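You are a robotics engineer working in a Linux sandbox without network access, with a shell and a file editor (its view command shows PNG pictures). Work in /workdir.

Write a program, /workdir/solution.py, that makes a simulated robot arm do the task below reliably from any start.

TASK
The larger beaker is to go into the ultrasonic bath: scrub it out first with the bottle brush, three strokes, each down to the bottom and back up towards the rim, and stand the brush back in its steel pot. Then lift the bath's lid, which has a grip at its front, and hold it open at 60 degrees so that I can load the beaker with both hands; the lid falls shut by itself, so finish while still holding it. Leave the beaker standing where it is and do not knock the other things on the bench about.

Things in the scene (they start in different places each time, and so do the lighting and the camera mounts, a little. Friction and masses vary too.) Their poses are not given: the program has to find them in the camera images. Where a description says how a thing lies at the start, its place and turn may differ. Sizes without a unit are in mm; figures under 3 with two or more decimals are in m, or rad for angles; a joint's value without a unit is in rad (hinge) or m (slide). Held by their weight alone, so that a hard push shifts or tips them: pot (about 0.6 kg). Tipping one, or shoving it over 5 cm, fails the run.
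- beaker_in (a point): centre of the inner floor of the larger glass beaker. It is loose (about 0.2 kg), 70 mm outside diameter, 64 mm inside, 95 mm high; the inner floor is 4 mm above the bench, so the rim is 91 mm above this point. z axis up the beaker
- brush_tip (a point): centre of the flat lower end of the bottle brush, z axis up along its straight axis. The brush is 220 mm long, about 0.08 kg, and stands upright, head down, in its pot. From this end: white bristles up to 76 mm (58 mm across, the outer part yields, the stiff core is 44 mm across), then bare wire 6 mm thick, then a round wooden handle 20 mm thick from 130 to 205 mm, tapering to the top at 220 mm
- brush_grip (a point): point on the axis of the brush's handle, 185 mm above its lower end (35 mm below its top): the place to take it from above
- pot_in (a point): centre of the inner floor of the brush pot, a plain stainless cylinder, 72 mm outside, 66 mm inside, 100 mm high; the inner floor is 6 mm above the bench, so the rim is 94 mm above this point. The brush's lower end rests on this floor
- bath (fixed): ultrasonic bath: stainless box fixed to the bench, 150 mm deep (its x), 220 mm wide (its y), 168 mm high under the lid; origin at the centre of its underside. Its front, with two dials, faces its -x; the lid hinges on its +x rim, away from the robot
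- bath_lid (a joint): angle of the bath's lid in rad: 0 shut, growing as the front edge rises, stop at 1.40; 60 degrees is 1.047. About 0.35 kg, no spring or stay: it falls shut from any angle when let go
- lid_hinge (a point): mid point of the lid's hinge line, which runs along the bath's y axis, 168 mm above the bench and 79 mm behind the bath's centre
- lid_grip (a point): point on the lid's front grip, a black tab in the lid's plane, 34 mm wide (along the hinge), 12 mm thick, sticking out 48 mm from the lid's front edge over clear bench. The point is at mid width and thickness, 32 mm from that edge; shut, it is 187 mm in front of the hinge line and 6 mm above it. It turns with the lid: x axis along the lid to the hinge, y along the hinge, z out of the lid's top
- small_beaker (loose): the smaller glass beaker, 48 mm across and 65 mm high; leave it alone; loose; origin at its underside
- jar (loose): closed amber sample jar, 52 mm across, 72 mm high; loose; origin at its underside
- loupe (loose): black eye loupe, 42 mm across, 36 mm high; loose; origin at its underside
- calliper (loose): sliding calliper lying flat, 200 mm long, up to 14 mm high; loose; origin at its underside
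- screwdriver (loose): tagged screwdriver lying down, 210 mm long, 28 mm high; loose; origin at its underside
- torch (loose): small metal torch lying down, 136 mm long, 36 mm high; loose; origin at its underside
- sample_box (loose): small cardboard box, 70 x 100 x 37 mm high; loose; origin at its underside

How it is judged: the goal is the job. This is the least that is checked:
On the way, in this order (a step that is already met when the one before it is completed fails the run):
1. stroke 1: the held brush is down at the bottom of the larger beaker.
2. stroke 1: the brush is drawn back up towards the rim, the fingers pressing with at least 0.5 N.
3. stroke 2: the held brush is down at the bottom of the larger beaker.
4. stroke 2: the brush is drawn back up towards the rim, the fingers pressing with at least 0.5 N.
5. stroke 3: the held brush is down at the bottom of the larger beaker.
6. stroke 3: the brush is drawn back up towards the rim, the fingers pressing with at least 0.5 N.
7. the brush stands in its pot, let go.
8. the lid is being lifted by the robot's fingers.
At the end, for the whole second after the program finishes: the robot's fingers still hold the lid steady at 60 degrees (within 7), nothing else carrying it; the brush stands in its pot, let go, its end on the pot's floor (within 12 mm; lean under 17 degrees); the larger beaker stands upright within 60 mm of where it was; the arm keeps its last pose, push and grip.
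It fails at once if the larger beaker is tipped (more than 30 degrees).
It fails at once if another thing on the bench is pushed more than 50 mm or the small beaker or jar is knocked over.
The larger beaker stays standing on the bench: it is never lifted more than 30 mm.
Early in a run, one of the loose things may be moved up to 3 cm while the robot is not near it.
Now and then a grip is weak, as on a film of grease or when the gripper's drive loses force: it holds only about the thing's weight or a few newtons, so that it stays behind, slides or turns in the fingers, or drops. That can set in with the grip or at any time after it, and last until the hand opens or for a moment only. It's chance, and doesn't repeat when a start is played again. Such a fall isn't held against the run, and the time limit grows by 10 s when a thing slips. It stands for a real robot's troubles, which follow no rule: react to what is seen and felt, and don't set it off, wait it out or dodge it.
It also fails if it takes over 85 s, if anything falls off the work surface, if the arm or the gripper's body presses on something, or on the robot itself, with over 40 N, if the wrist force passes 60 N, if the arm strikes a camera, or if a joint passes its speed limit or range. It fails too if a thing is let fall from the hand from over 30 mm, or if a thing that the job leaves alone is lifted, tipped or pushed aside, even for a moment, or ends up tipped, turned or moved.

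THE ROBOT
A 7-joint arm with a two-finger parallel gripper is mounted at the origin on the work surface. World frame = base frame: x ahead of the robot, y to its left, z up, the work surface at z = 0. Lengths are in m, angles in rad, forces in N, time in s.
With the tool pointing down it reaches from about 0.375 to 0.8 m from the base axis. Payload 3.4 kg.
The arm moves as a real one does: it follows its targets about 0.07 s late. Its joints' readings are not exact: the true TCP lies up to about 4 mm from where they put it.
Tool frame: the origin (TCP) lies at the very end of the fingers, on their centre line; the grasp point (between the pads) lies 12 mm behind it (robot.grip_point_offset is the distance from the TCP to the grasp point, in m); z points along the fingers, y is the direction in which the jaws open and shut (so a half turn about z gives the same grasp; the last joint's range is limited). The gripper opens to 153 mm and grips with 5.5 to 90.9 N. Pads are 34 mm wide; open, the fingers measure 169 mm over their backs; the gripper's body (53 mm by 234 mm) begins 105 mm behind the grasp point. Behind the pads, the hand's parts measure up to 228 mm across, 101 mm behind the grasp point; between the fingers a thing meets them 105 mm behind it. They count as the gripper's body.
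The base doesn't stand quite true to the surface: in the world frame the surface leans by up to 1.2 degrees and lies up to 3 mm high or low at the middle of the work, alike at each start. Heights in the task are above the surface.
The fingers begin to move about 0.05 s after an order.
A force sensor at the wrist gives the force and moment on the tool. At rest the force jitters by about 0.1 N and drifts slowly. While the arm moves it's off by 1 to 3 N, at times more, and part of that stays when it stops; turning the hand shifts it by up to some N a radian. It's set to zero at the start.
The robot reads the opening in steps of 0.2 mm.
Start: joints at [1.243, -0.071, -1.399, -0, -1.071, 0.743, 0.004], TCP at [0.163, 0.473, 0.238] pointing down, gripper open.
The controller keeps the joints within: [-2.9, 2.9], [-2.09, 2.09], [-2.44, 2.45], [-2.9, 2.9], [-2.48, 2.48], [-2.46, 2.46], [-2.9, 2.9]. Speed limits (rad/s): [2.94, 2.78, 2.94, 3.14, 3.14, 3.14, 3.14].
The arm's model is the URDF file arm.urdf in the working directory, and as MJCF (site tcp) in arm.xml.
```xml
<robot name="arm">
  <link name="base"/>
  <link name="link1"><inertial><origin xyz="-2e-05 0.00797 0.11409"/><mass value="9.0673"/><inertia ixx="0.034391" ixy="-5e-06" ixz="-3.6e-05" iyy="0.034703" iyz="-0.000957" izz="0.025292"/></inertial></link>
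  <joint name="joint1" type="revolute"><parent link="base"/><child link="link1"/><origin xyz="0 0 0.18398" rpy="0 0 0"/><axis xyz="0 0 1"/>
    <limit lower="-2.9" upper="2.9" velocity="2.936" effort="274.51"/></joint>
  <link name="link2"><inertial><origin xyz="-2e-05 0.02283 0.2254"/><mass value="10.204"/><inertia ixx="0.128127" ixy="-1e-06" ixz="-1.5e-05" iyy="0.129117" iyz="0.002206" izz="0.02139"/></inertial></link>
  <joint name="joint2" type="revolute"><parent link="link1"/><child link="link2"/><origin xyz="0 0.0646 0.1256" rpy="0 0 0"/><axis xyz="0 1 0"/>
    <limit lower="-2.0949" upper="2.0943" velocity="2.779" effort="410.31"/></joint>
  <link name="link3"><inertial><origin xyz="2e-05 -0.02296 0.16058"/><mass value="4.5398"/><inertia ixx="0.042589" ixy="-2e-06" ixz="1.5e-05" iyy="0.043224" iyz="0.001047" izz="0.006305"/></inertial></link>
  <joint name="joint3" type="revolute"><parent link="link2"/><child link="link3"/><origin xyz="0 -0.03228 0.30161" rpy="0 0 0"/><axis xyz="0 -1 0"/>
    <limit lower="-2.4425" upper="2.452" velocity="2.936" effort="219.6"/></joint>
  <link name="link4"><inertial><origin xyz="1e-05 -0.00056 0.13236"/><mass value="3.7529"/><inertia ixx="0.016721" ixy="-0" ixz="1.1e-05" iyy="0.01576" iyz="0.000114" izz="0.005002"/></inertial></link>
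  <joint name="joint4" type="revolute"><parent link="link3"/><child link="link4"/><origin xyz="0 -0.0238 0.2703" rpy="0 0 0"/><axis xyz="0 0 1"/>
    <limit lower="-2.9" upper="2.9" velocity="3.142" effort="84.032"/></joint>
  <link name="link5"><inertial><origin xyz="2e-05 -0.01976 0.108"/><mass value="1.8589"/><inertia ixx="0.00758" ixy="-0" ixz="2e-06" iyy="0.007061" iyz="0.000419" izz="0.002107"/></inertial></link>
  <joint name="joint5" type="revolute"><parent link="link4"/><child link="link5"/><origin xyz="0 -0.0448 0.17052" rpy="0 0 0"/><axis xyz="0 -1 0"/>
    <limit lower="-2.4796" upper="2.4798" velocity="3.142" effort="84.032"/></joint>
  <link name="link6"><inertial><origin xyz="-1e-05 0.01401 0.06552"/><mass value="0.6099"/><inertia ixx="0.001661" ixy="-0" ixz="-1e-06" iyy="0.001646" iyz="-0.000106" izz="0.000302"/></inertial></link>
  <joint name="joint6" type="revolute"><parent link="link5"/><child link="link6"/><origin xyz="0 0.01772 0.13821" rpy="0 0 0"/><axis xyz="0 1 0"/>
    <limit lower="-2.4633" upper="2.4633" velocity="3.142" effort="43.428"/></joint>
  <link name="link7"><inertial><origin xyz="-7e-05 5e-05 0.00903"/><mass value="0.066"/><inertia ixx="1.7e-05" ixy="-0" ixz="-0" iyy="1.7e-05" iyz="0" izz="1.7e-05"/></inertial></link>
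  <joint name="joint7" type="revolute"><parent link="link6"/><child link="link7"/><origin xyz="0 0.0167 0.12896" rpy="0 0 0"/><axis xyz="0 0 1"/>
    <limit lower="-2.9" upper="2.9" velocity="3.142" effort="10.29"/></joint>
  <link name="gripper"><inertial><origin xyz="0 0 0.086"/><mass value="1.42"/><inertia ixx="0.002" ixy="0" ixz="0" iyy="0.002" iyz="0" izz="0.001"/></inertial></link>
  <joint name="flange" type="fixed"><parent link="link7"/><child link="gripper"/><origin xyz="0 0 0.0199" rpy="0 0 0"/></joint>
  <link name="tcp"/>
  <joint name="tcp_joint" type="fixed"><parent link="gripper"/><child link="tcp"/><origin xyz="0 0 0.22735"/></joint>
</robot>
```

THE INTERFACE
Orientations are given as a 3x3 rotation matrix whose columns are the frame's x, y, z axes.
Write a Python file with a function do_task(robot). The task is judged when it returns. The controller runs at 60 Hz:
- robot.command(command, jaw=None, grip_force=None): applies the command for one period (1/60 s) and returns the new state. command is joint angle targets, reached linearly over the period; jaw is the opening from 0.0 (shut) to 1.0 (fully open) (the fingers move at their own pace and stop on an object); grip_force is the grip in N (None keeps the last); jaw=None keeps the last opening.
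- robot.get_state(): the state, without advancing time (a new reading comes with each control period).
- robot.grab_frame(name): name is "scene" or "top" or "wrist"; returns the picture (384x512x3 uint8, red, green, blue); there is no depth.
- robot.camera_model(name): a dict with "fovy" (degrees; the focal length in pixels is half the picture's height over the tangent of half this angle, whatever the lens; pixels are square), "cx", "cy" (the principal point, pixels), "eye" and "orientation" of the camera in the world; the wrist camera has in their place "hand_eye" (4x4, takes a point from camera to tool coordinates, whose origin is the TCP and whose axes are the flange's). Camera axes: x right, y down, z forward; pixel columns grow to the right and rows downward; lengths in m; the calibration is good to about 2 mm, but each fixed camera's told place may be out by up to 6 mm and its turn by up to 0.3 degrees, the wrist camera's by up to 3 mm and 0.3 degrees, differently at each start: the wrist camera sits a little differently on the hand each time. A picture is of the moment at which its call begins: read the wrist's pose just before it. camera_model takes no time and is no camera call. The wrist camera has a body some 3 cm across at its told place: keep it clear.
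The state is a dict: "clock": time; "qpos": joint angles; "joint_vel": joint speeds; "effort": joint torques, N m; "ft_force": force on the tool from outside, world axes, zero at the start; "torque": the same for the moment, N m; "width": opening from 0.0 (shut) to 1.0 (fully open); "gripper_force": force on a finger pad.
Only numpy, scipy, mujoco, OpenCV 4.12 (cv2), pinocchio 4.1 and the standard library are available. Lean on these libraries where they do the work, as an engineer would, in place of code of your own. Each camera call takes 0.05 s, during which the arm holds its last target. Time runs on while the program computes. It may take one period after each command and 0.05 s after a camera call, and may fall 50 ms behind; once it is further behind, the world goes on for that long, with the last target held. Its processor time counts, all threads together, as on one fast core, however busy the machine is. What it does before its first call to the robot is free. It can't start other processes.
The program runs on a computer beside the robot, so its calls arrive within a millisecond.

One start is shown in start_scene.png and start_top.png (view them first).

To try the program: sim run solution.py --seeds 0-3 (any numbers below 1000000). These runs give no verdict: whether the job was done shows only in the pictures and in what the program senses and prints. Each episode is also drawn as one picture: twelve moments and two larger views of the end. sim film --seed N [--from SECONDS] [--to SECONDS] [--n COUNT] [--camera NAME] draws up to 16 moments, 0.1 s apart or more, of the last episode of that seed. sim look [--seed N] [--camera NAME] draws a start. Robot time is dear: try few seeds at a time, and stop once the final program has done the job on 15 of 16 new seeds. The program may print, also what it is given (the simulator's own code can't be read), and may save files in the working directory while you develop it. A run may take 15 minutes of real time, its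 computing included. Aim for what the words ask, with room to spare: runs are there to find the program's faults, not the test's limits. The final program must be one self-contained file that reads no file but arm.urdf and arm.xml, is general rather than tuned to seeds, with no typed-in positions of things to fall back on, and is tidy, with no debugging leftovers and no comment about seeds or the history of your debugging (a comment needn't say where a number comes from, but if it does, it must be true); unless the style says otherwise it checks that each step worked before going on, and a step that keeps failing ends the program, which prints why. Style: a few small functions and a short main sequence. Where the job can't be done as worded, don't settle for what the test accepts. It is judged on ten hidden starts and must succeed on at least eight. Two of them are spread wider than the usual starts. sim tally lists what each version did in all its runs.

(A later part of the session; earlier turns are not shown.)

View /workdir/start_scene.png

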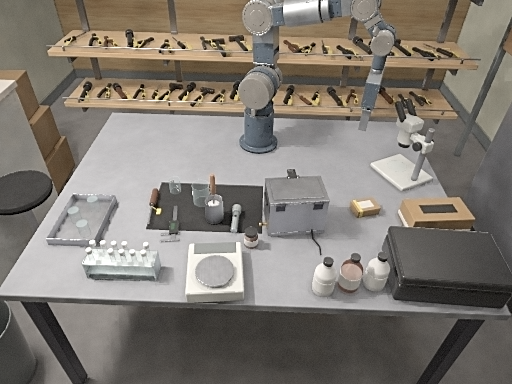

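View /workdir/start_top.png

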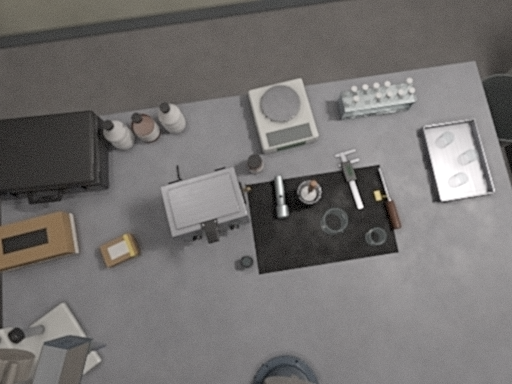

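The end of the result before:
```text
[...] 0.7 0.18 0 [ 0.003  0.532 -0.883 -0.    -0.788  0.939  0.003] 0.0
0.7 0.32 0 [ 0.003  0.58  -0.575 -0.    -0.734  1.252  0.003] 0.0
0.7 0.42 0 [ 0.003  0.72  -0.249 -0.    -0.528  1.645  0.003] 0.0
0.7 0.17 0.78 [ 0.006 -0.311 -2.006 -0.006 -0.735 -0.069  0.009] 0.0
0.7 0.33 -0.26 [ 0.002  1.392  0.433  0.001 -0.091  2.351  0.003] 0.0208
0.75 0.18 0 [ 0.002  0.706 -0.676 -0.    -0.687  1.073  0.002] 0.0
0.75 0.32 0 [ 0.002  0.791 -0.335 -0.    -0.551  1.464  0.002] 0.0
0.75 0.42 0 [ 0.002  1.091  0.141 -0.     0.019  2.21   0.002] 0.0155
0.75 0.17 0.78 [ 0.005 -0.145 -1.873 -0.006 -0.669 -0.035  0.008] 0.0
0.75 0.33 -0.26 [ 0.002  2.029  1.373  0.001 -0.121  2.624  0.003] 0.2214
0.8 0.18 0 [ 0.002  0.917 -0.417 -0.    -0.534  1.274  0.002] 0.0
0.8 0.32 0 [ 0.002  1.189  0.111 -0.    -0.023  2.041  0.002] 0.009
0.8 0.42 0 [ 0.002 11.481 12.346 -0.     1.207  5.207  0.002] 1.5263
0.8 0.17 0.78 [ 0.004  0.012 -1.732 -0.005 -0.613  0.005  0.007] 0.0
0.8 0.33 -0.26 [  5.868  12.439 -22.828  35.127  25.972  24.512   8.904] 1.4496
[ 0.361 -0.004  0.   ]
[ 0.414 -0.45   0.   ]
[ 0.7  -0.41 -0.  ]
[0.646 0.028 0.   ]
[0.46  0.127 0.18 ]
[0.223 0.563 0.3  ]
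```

```bash
cd /workdir; sed '/^if __name__/,$d' dev/kin.py > dev/p1.py; cat >> dev/p1.py <<'E'
import pickle,time
def do_task(robot):
    q=robot.get_state()["qpos"].copy(); out=[]
    def move(p,R,T):
        nonlocal q
        p0,R0=fk(q); w=Rot.from_matrix(R@R0.T).as_rotvec(); n=int(T*60)
        for i in range(1,n+1):
            s=i/n; s=s**3*(10-15*s+6*s*s)
            q=ik(p0+s*(np.array(p)-p0),Rot.from_rotvec(w*s).as_matrix()@R0,q); robot.command(q)
        for i in range(15): robot.command(q)
    def snap(n):
        T=fk(robot.get_state()["qpos"]); out.append((n,robot.grab_frame(n),robot.camera_model(n),T))
    snap("top");snap("scene")
    move([.22,.36,.40],down(1.0),1.2)
    move([.42,.15,.36],down(0),1.5); snap("wrist")
    move([.50,-.05,.38],down(0),1.2); snap("wrist")
    move([.50,-.22,.38],down(0),1.); snap("wrist")
    move([.50,-.39,.38],down(0),1.); snap("wrist")
    pickle.dump(out,open(f"data/a_{out[0][2]['cx']:.3f}.pkl","wb")); print(out[0][2]['cx'])
E
time sim run dev/p1.py --seeds 8-12
```

```text
seed 8: ran (8.75 s)
  peaks (forces smoothed over 0.04 s; joint_speed as a share of its limit): {'wrist_N': 1.68, 'joint_speed': 0.31}
  printed:
    268.06165790050864
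seed 9: ran (8.75 s)
  peaks (forces smoothed over 0.04 s; joint_speed as a share of its limit): {'wrist_N': 1.68, 'joint_speed': 0.31}
  printed:
    268.06165790050864
seed 10: ran (8.75 s)
  peaks (forces smoothed over 0.04 s; joint_speed as a share of its limit): {'wrist_N': 1.68, 'joint_speed': 0.31}
  printed:
    268.06165790050864
seed 11: ran (8.75 s)
  peaks (forces smoothed over 0.04 s; joint_speed as a share of its limit): {'wrist_N': 1.68, 'joint_speed': 0.31}
  printed:
    268.06165790050864
seed 12: ran (8.75 s)
  peaks (forces smoothed over 0.04 s; joint_speed as a share of its limit): {'wrist_N': 1.68, 'joint_speed': 0.31}
  printed:
    268.06165790050864
seed 8 drawn, picture: /workdir/pics/film_6_8.png
seed 9 drawn, picture: /workdir/pics/film_6_9.png
seed 10 drawn, picture: /workdir/pics/film_6_10.png
seed 11 drawn, picture: /workdir/pics/film_6_11.png
seed 12 drawn, picture: /workdir/pics/film_6_12.png
5 run

real	0m16.986s
user	0m0.014s
sys	0m0.014s
```

```bash
cd /workdir; python -c "
import pickle,glob,cv2,numpy as np
o=pickle.load(open(glob.glob('data/a_*')[0],'rb'))
I=[cv2.resize(x[1][...,::-1],None,fx=1.6,fy=1.6,interpolation=cv2.INTER_CUBIC) for x in o]
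cv2.imwrite('m.png',np.vstack([np.hstack(I[i:i+2]) for i in (0,2,4)]))"
```

View /workdir/m.png

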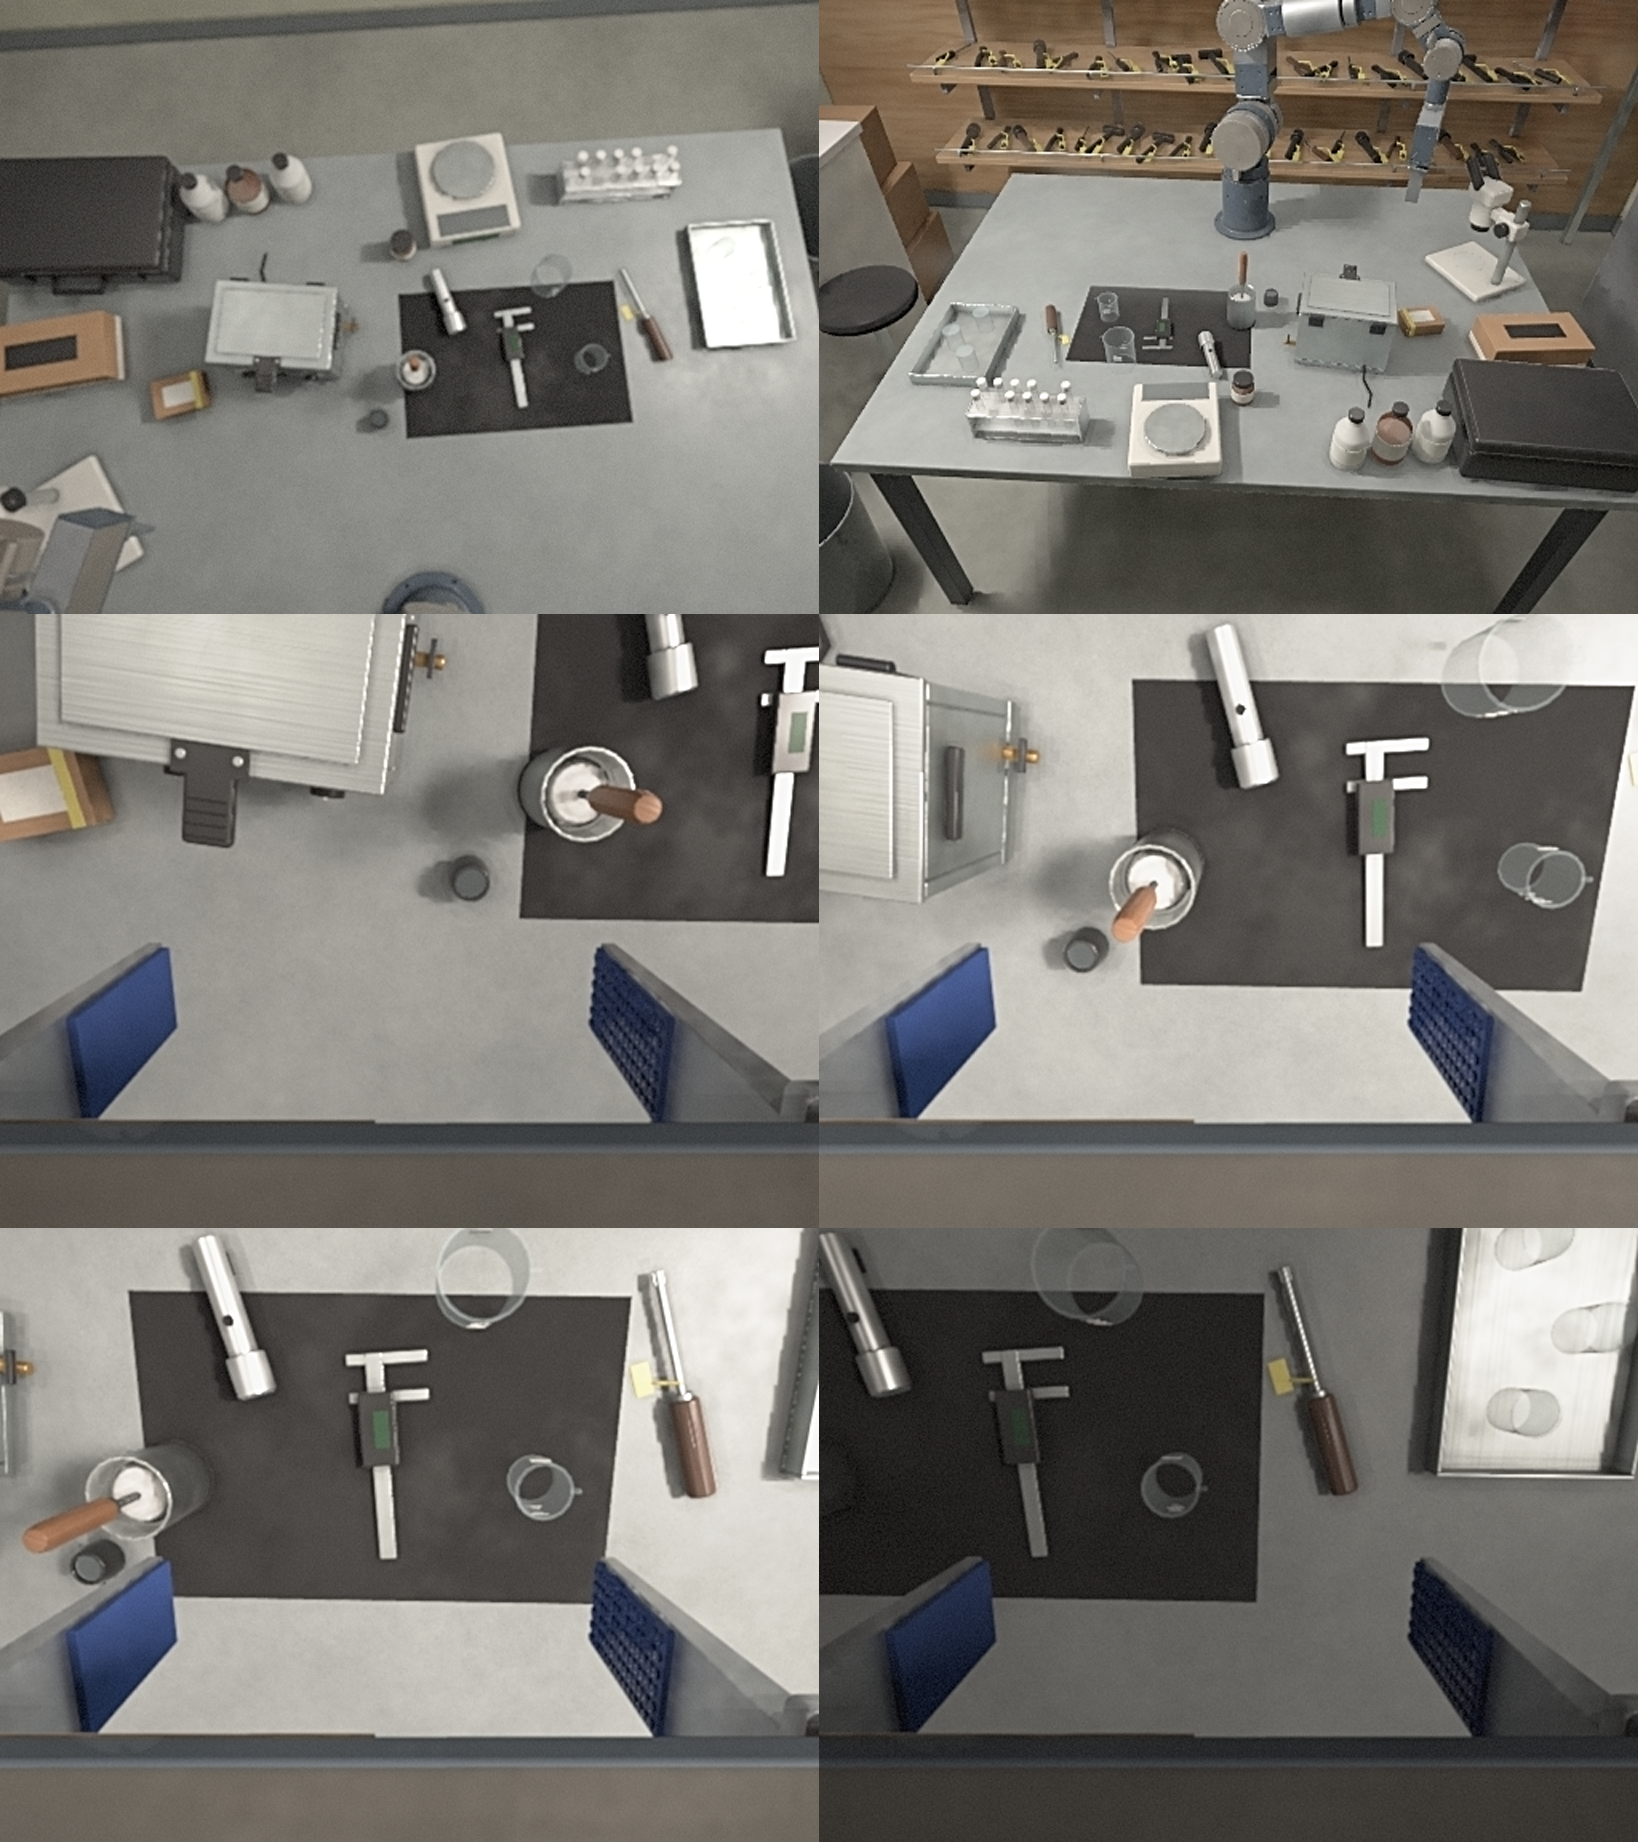

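```bash
cd /workdir; mv data/a_* data/survey12.pkl; cat > dev/p2.py <<'E'
import pickle,numpy as np
def do_task(robot):
    o={n:([robot.grab_frame(n) for _ in range(4)],robot.camera_model(n)) for n in("top","scene")}
    k="%.5f"%o["top"][1]["eye"][0]; pickle.dump(o,open(f"data/f_{k}.pkl","wb")); print("KEY",k)
E
sim run dev/p2.py --seeds 0-15 | awk '/^seed.*ran/{s=$2+0} /KEY/{print s,$2; system("mv data/f_"$2".pkl data/fix"s".pkl")}'
python -c "
import pickle,glob,cv2,numpy as np
I=[cv2.resize(np.mean(pickle.load(open(f'data/fix{i}.pkl','rb'))['scene'][0],0)[130:260,110:400,::-1],None,fx=2,fy=2,interpolation=cv2.INTER_CUBIC) for i in range(15)]
cv2.imwrite('m.png',np.vstack([np.hstack(I[i:i+3]) for i in range(0,15,3)]))
o=pickle.load(open(f'data/fix0.pkl','rb'))
for n in o: print(np.std(o[n][0],0).mean())"
```

View /workdir/m.png

```text
0 0.32770
1 0.31011
2 0.32152
3 0.33455
4 0.31116
5 0.32010
6 0.34726
7 0.30697
8 0.34208
9 0.32046
10 0.34688
11 0.31704
12 0.32973
13 0.34438
14 0.34128
15 0.31751
2.1256094312845613
1.549788650739811
[ WARN:0@0.088] global loadsave.cpp:1063 imwrite_ Unsupported depth image for selected encoder is fallbacked to CV_8U.
```

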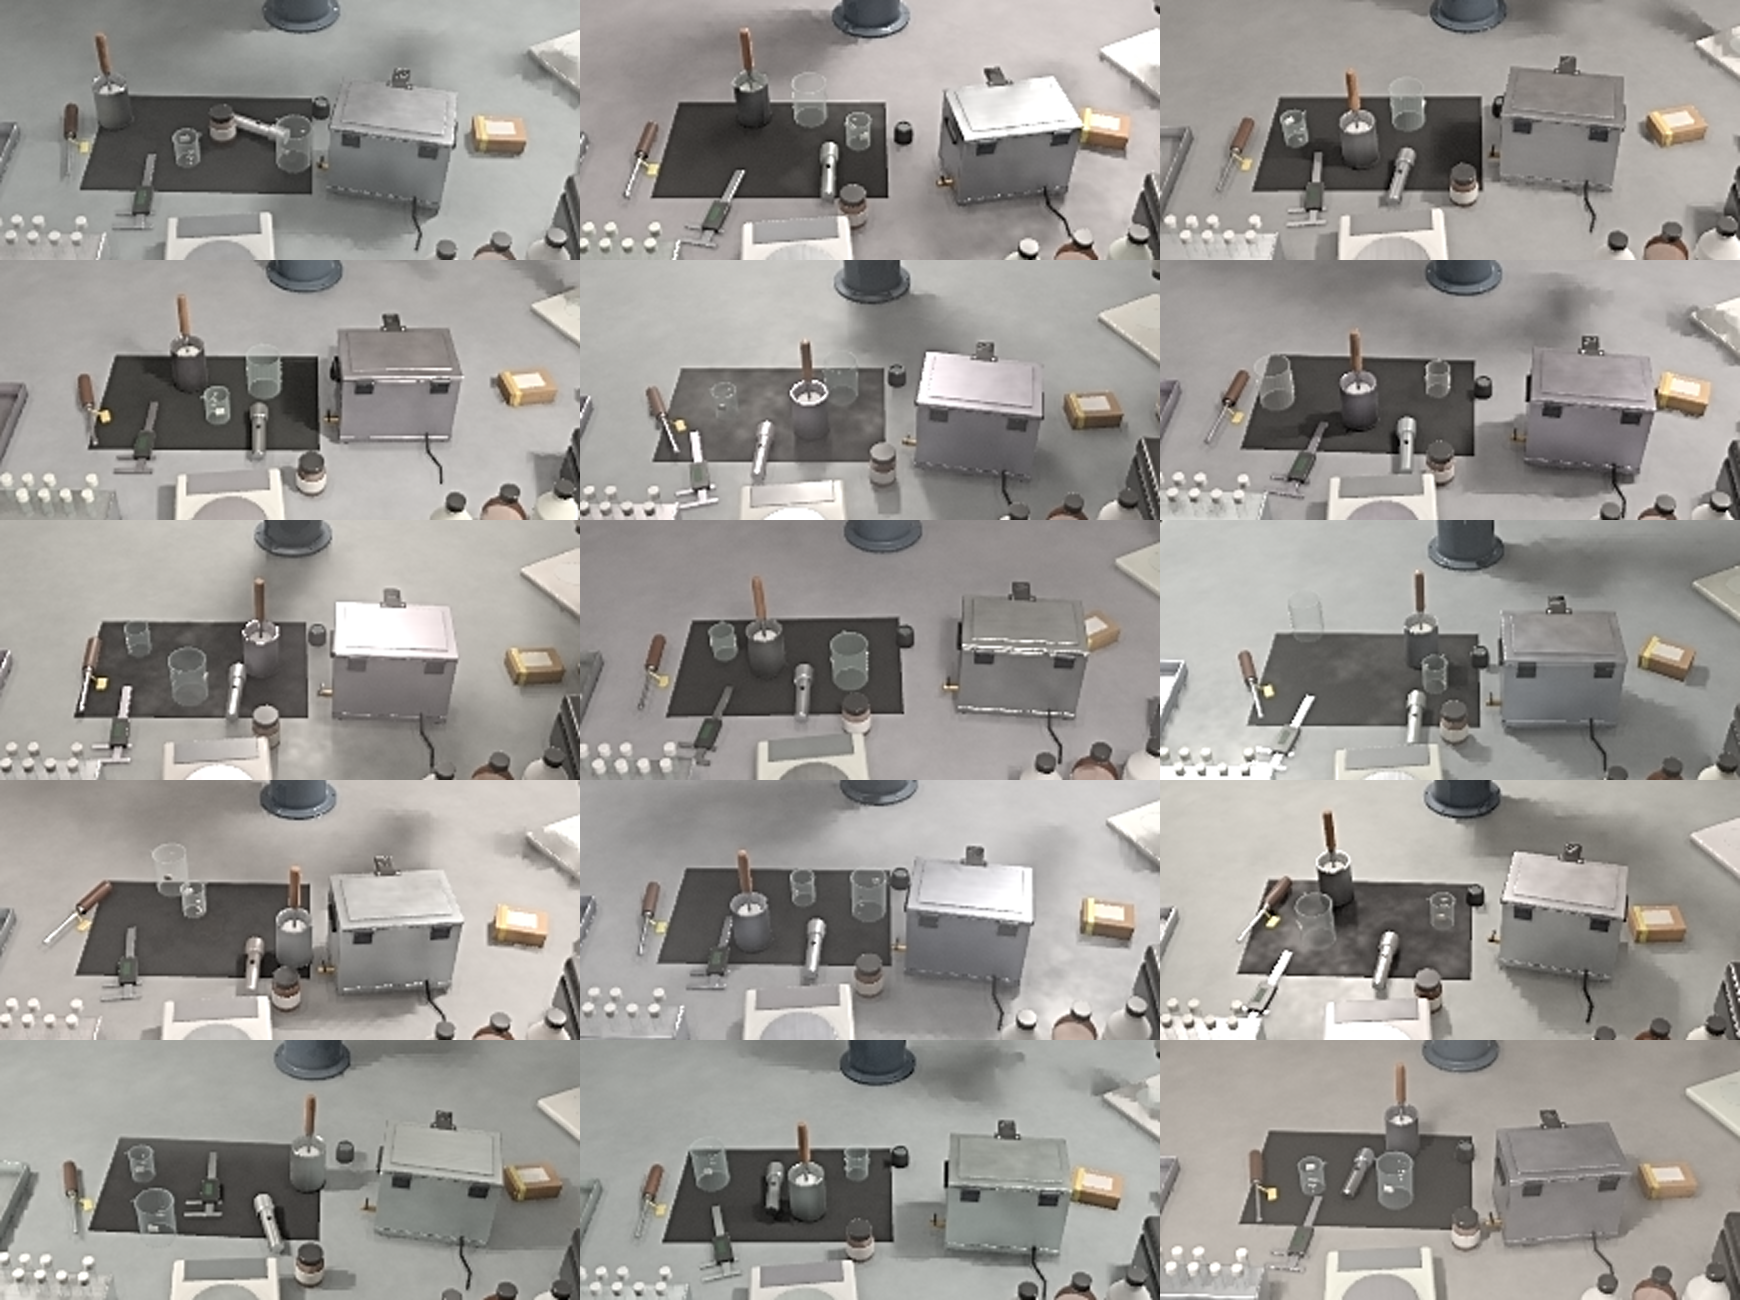

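```bash
cd /workdir; cat > dev/vis.py <<'E'
import numpy as np, cv2
from collections import namedtuple
cv2.setNumThreads(1)
View=namedtuple("View","image K eye R")
def mkview(img,c,T=None):
    f=192/np.tan(np.radians(c["fovy"])/2); K=np.array([[f,0,c["cx"]],[0,f,c["cy"]],[0,0,1]])
    if "hand_eye" in c:
        H=c["hand_eye"]; return View(np.float32(img),K,T[0]+T[1]@H[:3,3],T[1]@H[:3,:3])
    return View(np.float32(img),K,c["eye"],c["orientation"])
def edges(g,floor):
    g=cv2.GaussianBlur(g,(0,0),1)
    gy,gx=np.gradient(g)
    a,b,n=(cv2.GaussianBlur(v,(0,0),1) for v in (gx*gx-gy*gy,2*gx*gy,gx*gx+gy*gy))
    return np.dstack([a,b])/(n+floor**2)[...,None]
class Grid:
    def __init__(s,c,half,step):
        s.step=step; s.n=2*round(half/step)+1; s.o=np.array(c[:2])-step*(s.n//2)
        s.xy=s.o+step*np.dstack(np.meshgrid(np.arange(s.n),np.arange(s.n)))
    def plan(s,v,z):
        H=v.K@v.R.T@np.c_[[s.step,0,0],[0,s.step,0],np.r_[s.o,z]-v.eye]
        return cv2.warpPerspective(v.image,H,(s.n,s.n),flags=cv2.INTER_LINEAR|cv2.WARP_INVERSE_MAP,borderMode=cv2.BORDER_REPLICATE)
    def peak(s,sc):
        i=np.unravel_index(sc.argmax(),sc.shape); return s.xy[i],sc[i]
    def ring(s,v,r,z,floor=.7):
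        k=int(r/s.step)+4; y,x=np.mgrid[-k:k+1,-k:k+1]; w=np.exp(-.5*((np.hypot(x,y)-r/s.step)/.8)**2); a=2*np.arctan2(y,x); w/=w.sum()
        e=edges(s.plan(v,z).mean(2),floor)
        return cv2.filter2D(e[...,0],-1,w*np.cos(a))+cv2.filter2D(e[...,1],-1,w*np.sin(a))
def wood(im):
    r,g,b=np.moveaxis(im,-1,0); return np.clip(((r-g)/(r+10)-.10)/.12,0,1)*(g>b)
def loose(s,n=5): return cv2.GaussianBlur(cv2.dilate(np.float32(s),np.ones((n,n))),(0,0),1)
E
cat > dev/t1.py <<'E'
import sys,pickle,time; sys.path.insert(0,'dev'); from vis import *
np.set_printoptions(precision=3,suppress=True)
I=[];L=[]
for i in range(16):
    o=pickle.load(open(f'data/fix{i}.pkl','rb')); V=[mkview(np.mean(o[n][0],0),o[n][1]) for n in('top','scene')]
    t=time.time();G=Grid((.55,-.1),.45,.002)
    w=sum(loose(np.mean([wood(G.plan(v,z)) for z in(.15,.17,.19,.21)],0)) for v in V)/2+sum(loose(G.ring(v,.035,.1)) for v in V)/2
    p,ps=G.peak(w); far=np.linalg.norm(G.xy-p,axis=2)>.06
    parts=[G.ring(v,.034,.095)*.6+.4*G.ring(v,.034,.003) for v in V]
    b=(.6*loose(parts[0])+.4*loose(parts[1]))*far
    q,qs=G.peak(b); near=np.linalg.norm(G.xy-q,axis=2)<.025; q2,q2s=G.peak(b*~near)
    print(i,p,np.array([ps,(w*far).max()]),q,q2,np.array([qs,q2s]),[np.r_[G.peak(x*near)] for x in parts],round(time.time()-t,2))
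    I.append(Grid(q,.06,.0006).plan(V[0],.095))
cv2.imwrite('m.png',np.uint8(np.vstack([np.hstack(I[:8]),np.hstack(I[8:])])[...,::-1]))
o=pickle.load(open('data/survey12.pkl','rb')); V=[mkview(*x[1:]) for x in o]
G=Grid((.55,.2),.15,.0005)
cv2.imwrite('m2.png',np.uint8(np.hstack([G.plan(V[k],.174) for k in (0,2,3)])[...,::-1]))
E
python dev/t1.py
```

View /workdir/m.png

View /workdir/m2.png

```text
0 [ 0.434 -0.394] [1.355 0.68 ] [ 0.556 -0.008] [ 0.558 -0.216] [0.697 0.47 ] [array([ 0.564, -0.008,  0.896]), array([ 0.542, -0.008,  0.589])] 0.18
1 [ 0.41 -0.25] [1.58  0.758] [ 0.404 -0.128] [ 0.488 -0.018] [0.813 0.521] [array([ 0.4  , -0.124,  0.939]), array([ 0.408, -0.134,  0.651])] 0.18
2 [ 0.558 -0.216] [1.75  0.779] [ 0.444 -0.126] [0.908 0.246] [0.807 0.474] [array([ 0.446, -0.128,  0.905]), array([ 0.44 , -0.124,  0.668])] 0.17
3 [ 0.446 -0.25 ] [1.516 0.733] [ 0.466 -0.088] [ 0.546 -0.176] [0.792 0.465] [array([ 0.468, -0.09 ,  0.918]), array([ 0.466, -0.088,  0.605])] 0.17
4 [ 0.55 -0.12] [1.427 0.636] [ 0.442 -0.062] [0.892 0.238] [0.687 0.544] [array([ 0.446, -0.062,  0.927]), array([ 0.434, -0.062,  0.346])] 0.17
5 [ 0.552 -0.206] [1.598 0.687] [ 0.5   -0.386] [0.9  0.24] [0.736 0.478] [array([ 0.504, -0.382,  0.782]), array([ 0.496, -0.392,  0.708])] 0.17
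6 [ 0.506 -0.062] [1.329 0.836] [ 0.586 -0.208] [0.9  0.24] [0.833 0.527] [array([ 0.586, -0.21 ,  0.908]), array([ 0.59 , -0.208,  0.722])] 0.17
7 [ 0.506 -0.242] [1.55  0.877] [ 0.548 -0.072] [0.878 0.328] [0.85  0.434] [array([ 0.552, -0.076,  0.887]), array([ 0.542, -0.07 ,  0.815])] 0.17
8 [ 0.45  -0.092] [1.221 0.586] [ 0.356 -0.356] [ 0.528 -0.062] [0.538 0.498] [array([ 0.352, -0.358,  0.607]), array([ 0.36 , -0.354,  0.452])] 0.18
9 [0.594 0.002] [1.668 0.761] [ 0.38 -0.27] [0.904 0.244] [0.697 0.45 ] [array([ 0.384, -0.272,  0.835]), array([ 0.364, -0.27 ,  0.536])] 0.17
10 [ 0.582 -0.242] [1.667 0.72 ] [ 0.496 -0.014] [ 0.45  -0.152] [0.825 0.483] [array([ 0.492, -0.016,  0.935]), array([ 0.5  , -0.012,  0.672])] 0.18
11 [ 0.402 -0.266] [1.758 0.76 ] [ 0.538 -0.286] [0.894 0.238] [0.753 0.493] [array([ 0.54 , -0.284,  0.851]), array([ 0.534, -0.288,  0.611])] 0.18
12 [0.48  0.006] [1.425 0.765] [ 0.658 -0.284] [0.906 0.238] [0.628 0.465] [array([ 0.656, -0.282,  0.697]), array([ 0.658, -0.288,  0.527])] 0.17
13 [ 0.56 -0.14] [1.591 0.635] [ 0.466 -0.354] [ 0.442 -0.042] [0.707 0.489] [array([ 0.47 , -0.356,  0.895]), array([ 0.458, -0.356,  0.448])] 0.17
14 [ 0.41  -0.116] [1.473 0.823] [ 0.562 -0.122] [0.902 0.244] [0.769 0.474] [array([ 0.564, -0.12 ,  0.818]), array([ 0.56 , -0.122,  0.698])] 0.17
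15 [ 0.462 -0.088] [1.46  0.655] [0.598 0.03 ] [0.902 0.242] [0.58 0.45] [array([0.596, 0.03 , 0.607]), array([0.598, 0.032, 0.542])] 0.17
```

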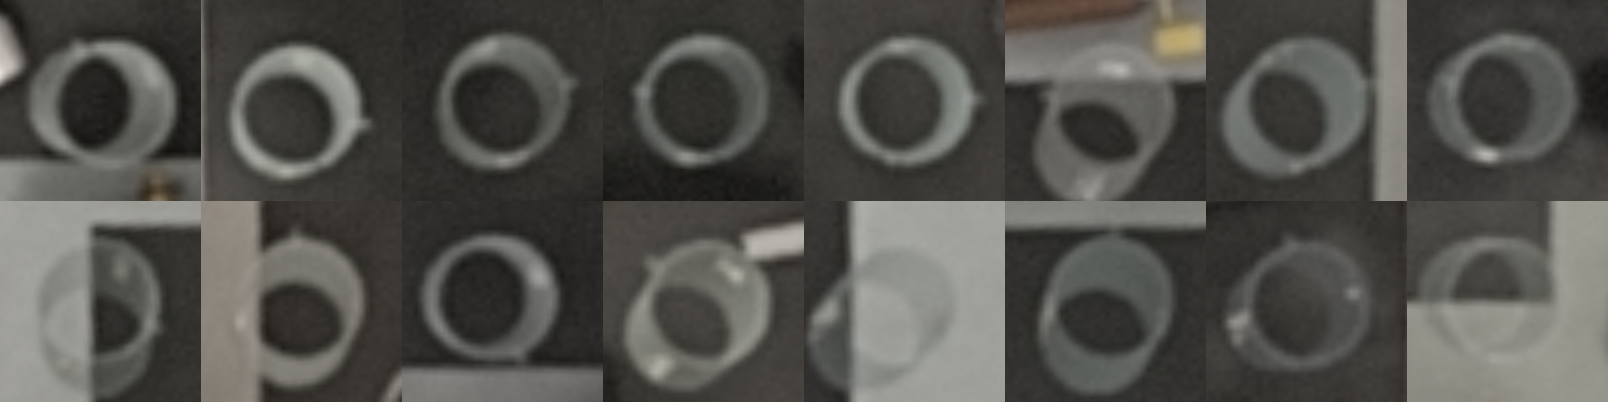

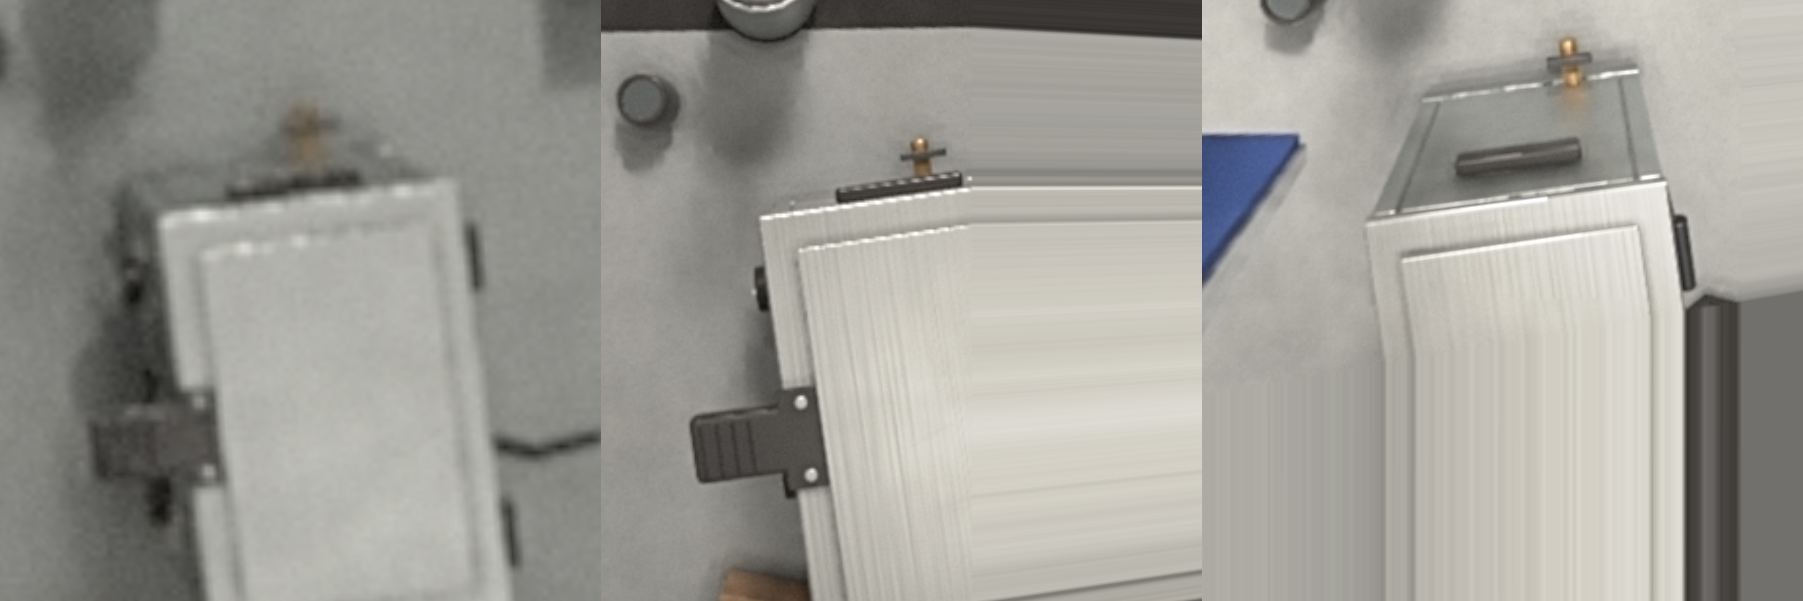

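```bash
cd /workdir; cat > solution.py <<'E'
"""Scrub the larger beaker, put the brush back, then hold the bath's lid open at 60 degrees."""
from collections import namedtuple
from dataclasses import dataclass

import cv2
import mujoco
import numpy as np
from scipy.spatial.transform import Rotation

cv2.setNumThreads(1)

RATE = 60
JAW_SPAN = 0.153
UP = np.array([0, 0, 1.0])
DOWN = np.diag([-1.0, 1, -1])        # tool pointing down, camera on the far side
POSTURE = np.array([0, 0.1, -1.2, 0, -1.0, 0.8, 0])
BRUSH_REACH = 0.170                  # from the TCP to the lower end of the held brush
BRUSH_HEAD = 0.076
HINGE_Z = 0.168
TAB = np.array([-0.187, 0, 0.006])   # the lid's grip, seen from the hinge
LID_ANGLE = np.radians(60)
TRIES = 4

View = namedtuple("View", "image K eye R")
Bath = namedtuple("Bath", "hinge yaw")


@dataclass
class Vessel:
    name: str
    radius: float
    floor: float
    rim: float
    xy: np.ndarray = None


class Failed(Exception):
    """A step did not work."""


def turn(yaw, pitch=0.0):
    return Rotation.from_euler("ZY", [yaw, pitch]).as_matrix()


def ramp(seconds):
    """A smooth rise from 0 to 1, one value per control period."""
    s = np.linspace(0, 1, int(seconds * RATE) + 2)[1:]
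    return s**3 * (10 - 15 * s + 6 * s * s)


class Arm:
    """Cartesian motion, gripper and cameras."""

    def __init__(self, robot):
        self.robot = robot
        self.model = mujoco.MjModel.from_xml_path("arm.xml")
        self.data = mujoco.MjData(self.model)
        self.q = np.array(robot.get_state()["qpos"])
        self.p, self.R = self.fk(self.q)

    def fk(self, q):
        self.data.qpos[:] = q
        mujoco.mj_kinematics(self.model, self.data)
        mujoco.mj_comPos(self.model, self.data)
        return self.data.site_xpos[0].copy(), self.data.site_xmat[0].reshape(3, 3).copy()

    def step(self, p, R):
        """Command a nearby tool pose for one period; return the wrist force."""
        q, J = self.q.copy(), np.zeros((6, 7))
        for pull in (0.02, 0, 0):
            p0, R0 = self.fk(q)
            mujoco.mj_jacSite(self.model, self.data, J[:3], J[3:], 0)
            error = np.r_[p - p0, Rotation.from_matrix(R @ R0.T).as_rotvec()]
            relax = pull * (POSTURE - q) * [0, 1, 1, 1, 1, 1, 0]
            q += relax + J.T @ np.linalg.solve(J @ J.T + 1e-4 * np.eye(6), error - J @ relax)
        if np.abs(q - self.q).max() * RATE > 2.6 or np.any(np.abs(q) > self.model.jnt_range[:, 1] - 0.03):
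            raise Failed(f"the arm cannot reach {p.round(3)}")
        self.q, self.p, self.R = q, p, R
        return np.array(self.robot.command(q)["ft_force"])

    def move(self, p, R=DOWN, speed=0.25, until=lambda force: False):
        """Go in a straight line; return True if `until` stopped the move."""
        p0, R0 = self.p, self.R
        spin = Rotation.from_matrix(R @ R0.T).as_rotvec()
        for s in ramp(0.3 + max(np.linalg.norm(p - p0) / speed, np.linalg.norm(spin) / 0.9)):
            if until(self.step(p0 + s * (p - p0), Rotation.from_rotvec(s * spin).as_matrix() @ R0)):
                return True
        return False

    def move_z(self, z, **options):
        return self.move(np.r_[self.p[:2], z], self.R, **options)

    def settle(self, seconds=0.2):
        """Stand still; return the wrist force at the end."""
        return np.mean([self.step(self.p, self.R) for _ in range(int(seconds * RATE))][-4:], axis=0)

    def gap(self):
        return self.robot.get_state()["width"] * JAW_SPAN

    def jaws(self, gap, force=None):
        self.robot.command(self.q, jaw=gap / JAW_SPAN, grip_force=force)

    def wait_jaws(self):
        for _ in range(20):
            before = self.gap()
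            self.settle(0.15)
            if abs(self.gap() - before) < 0.0005:
                break

    def look(self, name="wrist", frames=2):
        p, R = self.fk(self.robot.get_state()["qpos"])
        image = np.mean([self.robot.grab_frame(name) for _ in range(frames)], axis=0, dtype=np.float32)
        camera = self.robot.camera_model(name)
        f = len(image) / 2 / np.tan(np.radians(camera["fovy"]) / 2)
        K = np.array([[f, 0, camera["cx"]], [0, f, camera["cy"]], [0, 0, 1]])
        if name == "wrist":
            return View(image, K, p + R @ camera["hand_eye"][:3, 3], R @ camera["hand_eye"][:3, :3])
        return View(image, K, camera["eye"], camera["orientation"])

    def viewpoint(self, xy):
        """Where the TCP must be for the wrist camera to stand straight above xy."""
        return xy[:2] - (DOWN @ self.robot.camera_model("wrist")["hand_eye"][:3, 3])[:2]

    def look_down_on(self, xy, z):
        self.move(np.r_[self.viewpoint(xy), z])
        self.settle()
        return self.look()


# Vision: pictures are redrawn as plans at a known height, where outlines have their true size.

class Plan:
    """A square grid of candidate positions."""

    def __init__(self, centre, half, step):
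        self.step, self.size = step, 2 * round(half / step) + 1
        self.xy = np.asarray(centre[:2]) + step * (np.indices((self.size,) * 2).T - self.size // 2)

    def draw(self, view, z):
        H = view.K @ view.R.T @ np.c_[self.step * np.eye(3, 2), np.r_[self.xy[0, 0], z] - view.eye]
        return cv2.warpPerspective(view.image, H, (self.size,) * 2, borderMode=cv2.BORDER_REPLICATE,
                                   flags=cv2.INTER_LINEAR | cv2.WARP_INVERSE_MAP)

    def edges(self, view, z, faint=0.7):
        """Edge directions as doubled angles, so that neither contrast nor its sign matters."""
        gy, gx = np.gradient(blur(self.draw(view, z).mean(axis=2)))
        return np.array([blur(gx**2 - gy**2), blur(2 * gx * gy)]) / (blur(gx**2 + gy**2) + faint**2)

    def match(self, edges, outline):
        """How well (up to 1) the edges follow a polyline placed at each grid point."""
        along = np.r_[0, np.cumsum(np.linalg.norm(np.diff(outline, axis=0), axis=1))]
        x, y = (np.interp(np.linspace(0, along[-1], 4000), along, c) / self.step for c in outline.T)
        angle = 2 * np.arctan2(np.gradient(x), -np.gradient(y))
        reach = int(np.abs([x, y]).max()) + 2
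        bins = np.arange(-reach - 0.5, reach + 1)
        kernels = (np.histogram2d(y, x, bins, weights=w / len(x))[0] for w in (np.cos(angle), np.sin(angle)))
        return sum(cv2.filter2D(e, -1, k, borderType=cv2.BORDER_CONSTANT) for e, k in zip(edges, kernels))

    def ring(self, view, radius, z, faint=0.7):
        a = np.linspace(0, 2 * np.pi, 65)
        return self.match(self.edges(view, z, faint), radius * np.c_[np.cos(a), np.sin(a)])

    def within(self, xy, radius):
        return np.linalg.norm(self.xy - xy[:2], axis=2) < radius

    def best(self, score):
        return score.max(), self.xy[np.unravel_index(score.argmax(), score.shape)]


def blur(image):
    return cv2.GaussianBlur(image, (0, 0), 1)


def widen(score):
    """Spread a score's peaks, so that cameras that disagree a little still add up."""
    return blur(cv2.dilate(np.float32(score), np.ones((5, 5))))


def wood(image):
    r, g, b = np.moveaxis(image, -1, 0)
    return np.clip(((r - g) / (r + 10) - 0.10) / 0.12, 0, 1) * (g > b)


def relative(view, p, R):
    """The same view, expressed in the frame (p, R)."""
    return view._replace(eye=R.T @ (view.eye - p), R=R.T @ view.R)


def vessel_score(plan, view, vessel):
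    return 0.6 * plan.ring(view, vessel.radius, vessel.rim) + 0.4 * plan.ring(view, vessel.radius, vessel.floor)


def lid_outline(yaw):
    half = np.array([[-0.004, 0], [-0.004, 0.11], [-0.155, 0.11], [-0.155, 0.017], [-0.203, 0.017]])
    return np.r_[half, half[::-1] * [1, -1]] @ turn(yaw)[:2, :2].T


def lid_score(plan, edges, yaw):
    outline = lid_outline(yaw)
    return 0.7 * plan.match(edges, outline) + 0.3 * plan.match(edges, outline[3:7])


def fit_bath(plan, views, yaws, spread):
    edges = [plan.edges(view, HINGE_Z + 0.008, faint=1.5) for view in views]
    fits = [(*plan.best(np.mean([spread(lid_score(plan, e, yaw)) for e in edges], axis=0)), yaw) for yaw in yaws]
    score, xy, yaw = max(fits, key=lambda fit: fit[0])
    print("DBG bath", score, xy, np.degrees(yaw))
    if score < 0.3:
        raise Failed("the bath's lid is not to be seen")
    return Bath(np.r_[xy, HINGE_Z], yaw)


def fit_vessel(view, vessel):
    """Correct a vessel's place from a close view; return whether it is there."""
    plan = Plan(vessel.xy, 0.1, 0.0007)
    score, xy = plan.best(blur(vessel_score(plan, view, vessel)) * plan.within(vessel.xy, 0.048))
    print("DBG", vessel.name, score, xy, xy - vessel.xy)
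    if score > 0.35:
        vessel.xy = xy
    return score > 0.35


def survey(arm, pot, beaker):
    views = [arm.look(name, 4) for name in ("top", "scene")]
    plan = Plan((0.52, -0.05), 0.5, 0.002)
    reach = plan.within(np.zeros(2), 0.83) & ~plan.within(np.zeros(2), 0.3)
    score = sum(widen(np.mean([wood(plan.draw(v, z)) for z in (0.15, 0.17, 0.19, 0.21)], axis=0))
                + widen(plan.ring(v, pot.radius, pot.rim)) for v in views)
    pot.xy = plan.best(score * reach)[1]
    score = sum(w * widen(vessel_score(plan, v, beaker)) for v, w in zip(views, (0.6, 0.4)))
    beaker.xy = plan.best(score * reach * ~plan.within(pot.xy, 0.06))[1]
    bath = fit_bath(Plan((0.6, 0.1), 0.42, 0.003), views, np.radians(np.arange(-45, 46, 3)), widen)
    arm.move(arm.p * [0.9, 0.9, 0] + 0.36 * UP, arm.R)
    view = arm.look_down_on(bath.hinge + turn(bath.yaw) @ [-0.07, 0, 0], 0.36)
    bath = fit_bath(Plan(bath.hinge - [0.09, 0, 0], 0.18, 0.001), [view], bath.yaw + np.radians(np.arange(-4, 4.1, 0.33)), blur)
    fit_vessel(arm.look_down_on(beaker.xy, 0.28), beaker)
    return bath


def brush_in_hand(arm):
    arm.settle()
    view = relative(arm.look(frames=1), arm.p, arm.R)
    plan = Plan((0, 0), 0.07, 0.0007)
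    score, xy = plan.best(blur(plan.ring(view, 0.027, BRUSH_REACH - BRUSH_HEAD, 2)))
    print("DBG head", score, xy, arm.gap())


def take_brush(arm, vessel):
    arm.jaws(0.06, 40)
    view = arm.look_down_on(vessel.xy, 0.28)
    fit_vessel(view, vessel)
    plan = Plan(vessel.xy, 0.04, 0.0007)
    xy = plan.xy[wood(plan.draw(view, 0.2)) > 0.5].mean(axis=0)
    print("DBG handle", xy - vessel.xy)
    arm.move(np.r_[xy, 0.25])
    arm.move_z(vessel.floor + BRUSH_REACH)
    arm.jaws(0)
    arm.wait_jaws()
    brush_in_hand(arm)


def carry(arm, vessel):
    arm.move_z(BRUSH_REACH + 0.135)
    brush_in_hand(arm)
    fit_vessel(arm.look_down_on(vessel.xy, arm.p[2]), vessel)
    arm.move(np.r_[vessel.xy, arm.p[2]])
    brush_in_hand(arm)


def lower(arm, vessel):
    rest = arm.settle(0.1)
    z = vessel.floor + BRUSH_REACH
    hit = arm.move_z(z + 0.012, speed=0.12, until=lambda f: f[2] - rest[2] > 6)
    hit = hit or arm.move_z(z - 0.012, speed=0.02, until=lambda f: f[2] - rest[2] > 3)
    print("DBG floor", hit, arm.p[2] - z)


def lid_pose(bath, angle, lean):
    R = turn(bath.yaw, angle - lean) @ DOWN
    return bath.hinge + turn(bath.yaw, angle) @ TAB + 0.014 * R[:, 2], R


def open_lid(arm, bath):
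    lean = np.radians(30)
    p, R = lid_pose(bath, 0, lean)
    arm.jaws(0.07)
    arm.move(p - 0.1 * R[:, 2], R)
    arm.settle()
    arm.look()
    arm.move(p, R)
    rest = arm.settle()
    arm.look()
    arm.jaws(0, 30)
    give = np.zeros(3)
    for s in np.r_[np.zeros(50), ramp(3), np.ones(20)]:
        p, R = lid_pose(bath, s * LID_ANGLE, lean)
        force = arm.step(p + give, R) - rest
        give += 0.001 / RATE * (force - np.clip(force, -5, 5))
    print("DBG give", give, force, arm.gap())
    arm.look()
    arm.look("scene")


def do_task(robot):
    arm = Arm(robot)
    pot = Vessel("pot", radius=0.035, floor=0.006, rim=0.100)
    beaker = Vessel("larger beaker", radius=0.034, floor=0.004, rim=0.095)
    bath = survey(arm, pot, beaker)
    take_brush(arm, pot)
    carry(arm, beaker)
    for _ in range(3):
        lower(arm, beaker)
        arm.move_z(BRUSH_REACH + 0.078, speed=0.15)
        brush_in_hand(arm)
    carry(arm, pot)
    lower(arm, pot)
    arm.jaws(0.06)
    arm.wait_jaws()
    arm.move_z(0.28)
    open_lid(arm, bath)
E
cat > dev/tail.py <<'E'


_task = do_task
def do_task(robot):
    import pickle
    np.set_printoptions(precision=4, suppress=True)
    S, F = [], []
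    class W:
        def __getattr__(s, n): return getattr(robot, n)
        def command(s, *a, **k):
            r = robot.command(*a, **k); S.append(r); return r
        def grab_frame(s, n):
            st = robot.get_state(); im = robot.grab_frame(n); F.append((n, st, im)); return im
    try: _task(W())
    finally:
        k = "%.6f" % robot.camera_model("top")["eye"][0]
        pickle.dump((S, F, {n: robot.camera_model(n) for n in ("top", "scene", "wrist")}), open(f"data/r_{k}.pkl", "wb")); print("KEY", k)
E
cat > dev/run.sh <<'E'
cd /workdir; cat solution.py $2 dev/tail.py > dev/rec.py
sim run dev/rec.py --seeds $1 | awk '/^seed/{s=$2+0} /KEY/{system("mv data/r_"$2".pkl data/run"s".pkl");next} {print}'
E
bash dev/run.sh 1-2
```

```text
seed 1: ran (38.72 s, 2.28 s of it while the program computed)
  peaks (forces smoothed over 0.04 s; joint_speed as a share of its limit): {'wrist_N': 33.97, 'joint_speed': 0.49}
  printed:
    DBG bath 0.66643125 [0.666 0.271] 9.0
    DBG bath 0.8625618 [0.661 0.273] 9.620000000000001
    DBG larger beaker 0.923172 [ 0.4054 -0.1315] [ 0.0014 -0.0035]
    DBG pot 0.95117223 [ 0.4037 -0.2542] [-0.0063 -0.0042]
    DBG handle [0.0001 0.0028]
    DBG head 0.697453 [-0.0063  0.0007] 0.019272596468279918
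    DBG head 0.5751092 [-0.0014  0.0021] 0.019058456507521256
    DBG larger beaker 0.92850757 [ 0.4054 -0.1315] [0. 0.]
    DBG head 0.57044715 [-0.0021  0.0021] 0.019058456507521256
    DBG floor True -0.0012337778366795782
    DBG head 0.57389456 [-0.0021  0.0028] 0.019058456507521256
    DBG floor True -0.0012337778366795782
    DBG head 0.5518993 [-0.0021  0.0021] 0.019058456507521256
    DBG floor True -0.0012337778366795782
    DBG head 0.5560691 [-0.0021  0.0021] 0.019058456507521256
    DBG head 0.5397328 [-0.0014  0.0021] 0.019058456507521256
    DBG pot 0.8987121 [ 0.4044 -0.257 ] [ 0.0007 -0.0028]
    DBG head 0.58959097 [-0.0028  0.0028] 0.019058456507521256
    DBG floor True 0.001723953858542987
    DBG give [ 0.0009 -0.0012  0.0009] [ 2.3997  5.0781 -0.794 ] 0.03404825376062786
seed 2: ran (38.53 s, 2.35 s of it while the program computed)
  peaks (forces smoothed over 0.04 s; joint_speed as a share of its limit): {'wrist_N': 32.05, 'joint_speed': 0.54}
  printed:
    DBG bath 0.7190073 [0.651 0.178] -9.0
    DBG bath 0.8495494 [0.642 0.171] -10.03
    DBG larger beaker 0.93005157 [ 0.4377 -0.1309] [-0.0063 -0.0049]
    DBG pot 0.95193005 [ 0.5518 -0.2223] [-0.0042 -0.0063]
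    DBG handle [-0.0022 -0.0002]
    DBG head 0.64984256 [-0.0056 -0.0035] 0.019058456507521256
    DBG head 0.6285041 [-0.0021  0.    ] 0.019058456507521256
    DBG larger beaker 0.92168367 [ 0.4377 -0.1316] [ 0.     -0.0007]
    DBG head 0.5823879 [-0.0028  0.    ] 0.019058456507521256
    DBG floor True -0.0012337778366795782
    DBG head 0.5896992 [-0.0028  0.    ] 0.019058456507521256
    DBG floor True -0.0012337778366795782
    DBG head 0.59200627 [-0.0028  0.    ] 0.019058456507521256
    DBG floor True -0.0012337778366795782
    DBG head 0.58737034 [-0.0028  0.    ] 0.019058456507521256
    DBG head 0.57892543 [-0.0021  0.    ] 0.019058456507521256
    DBG pot 0.909783 [ 0.5553 -0.2216] [0.0035 0.0007]
    DBG head 0.62074333 [-0.0021  0.0007] 0.019058456507521256
    DBG floor True 0.0012337778366795782
    DBG give [0.     0.0044 0.0018] [0.868  4.0716 2.3503] 0.03404825376062786
seed 1 drawn, picture: /workdir/pics/film_24_1.png
seed 2 drawn, picture: /workdir/pics/film_24_2.png
2 run
```

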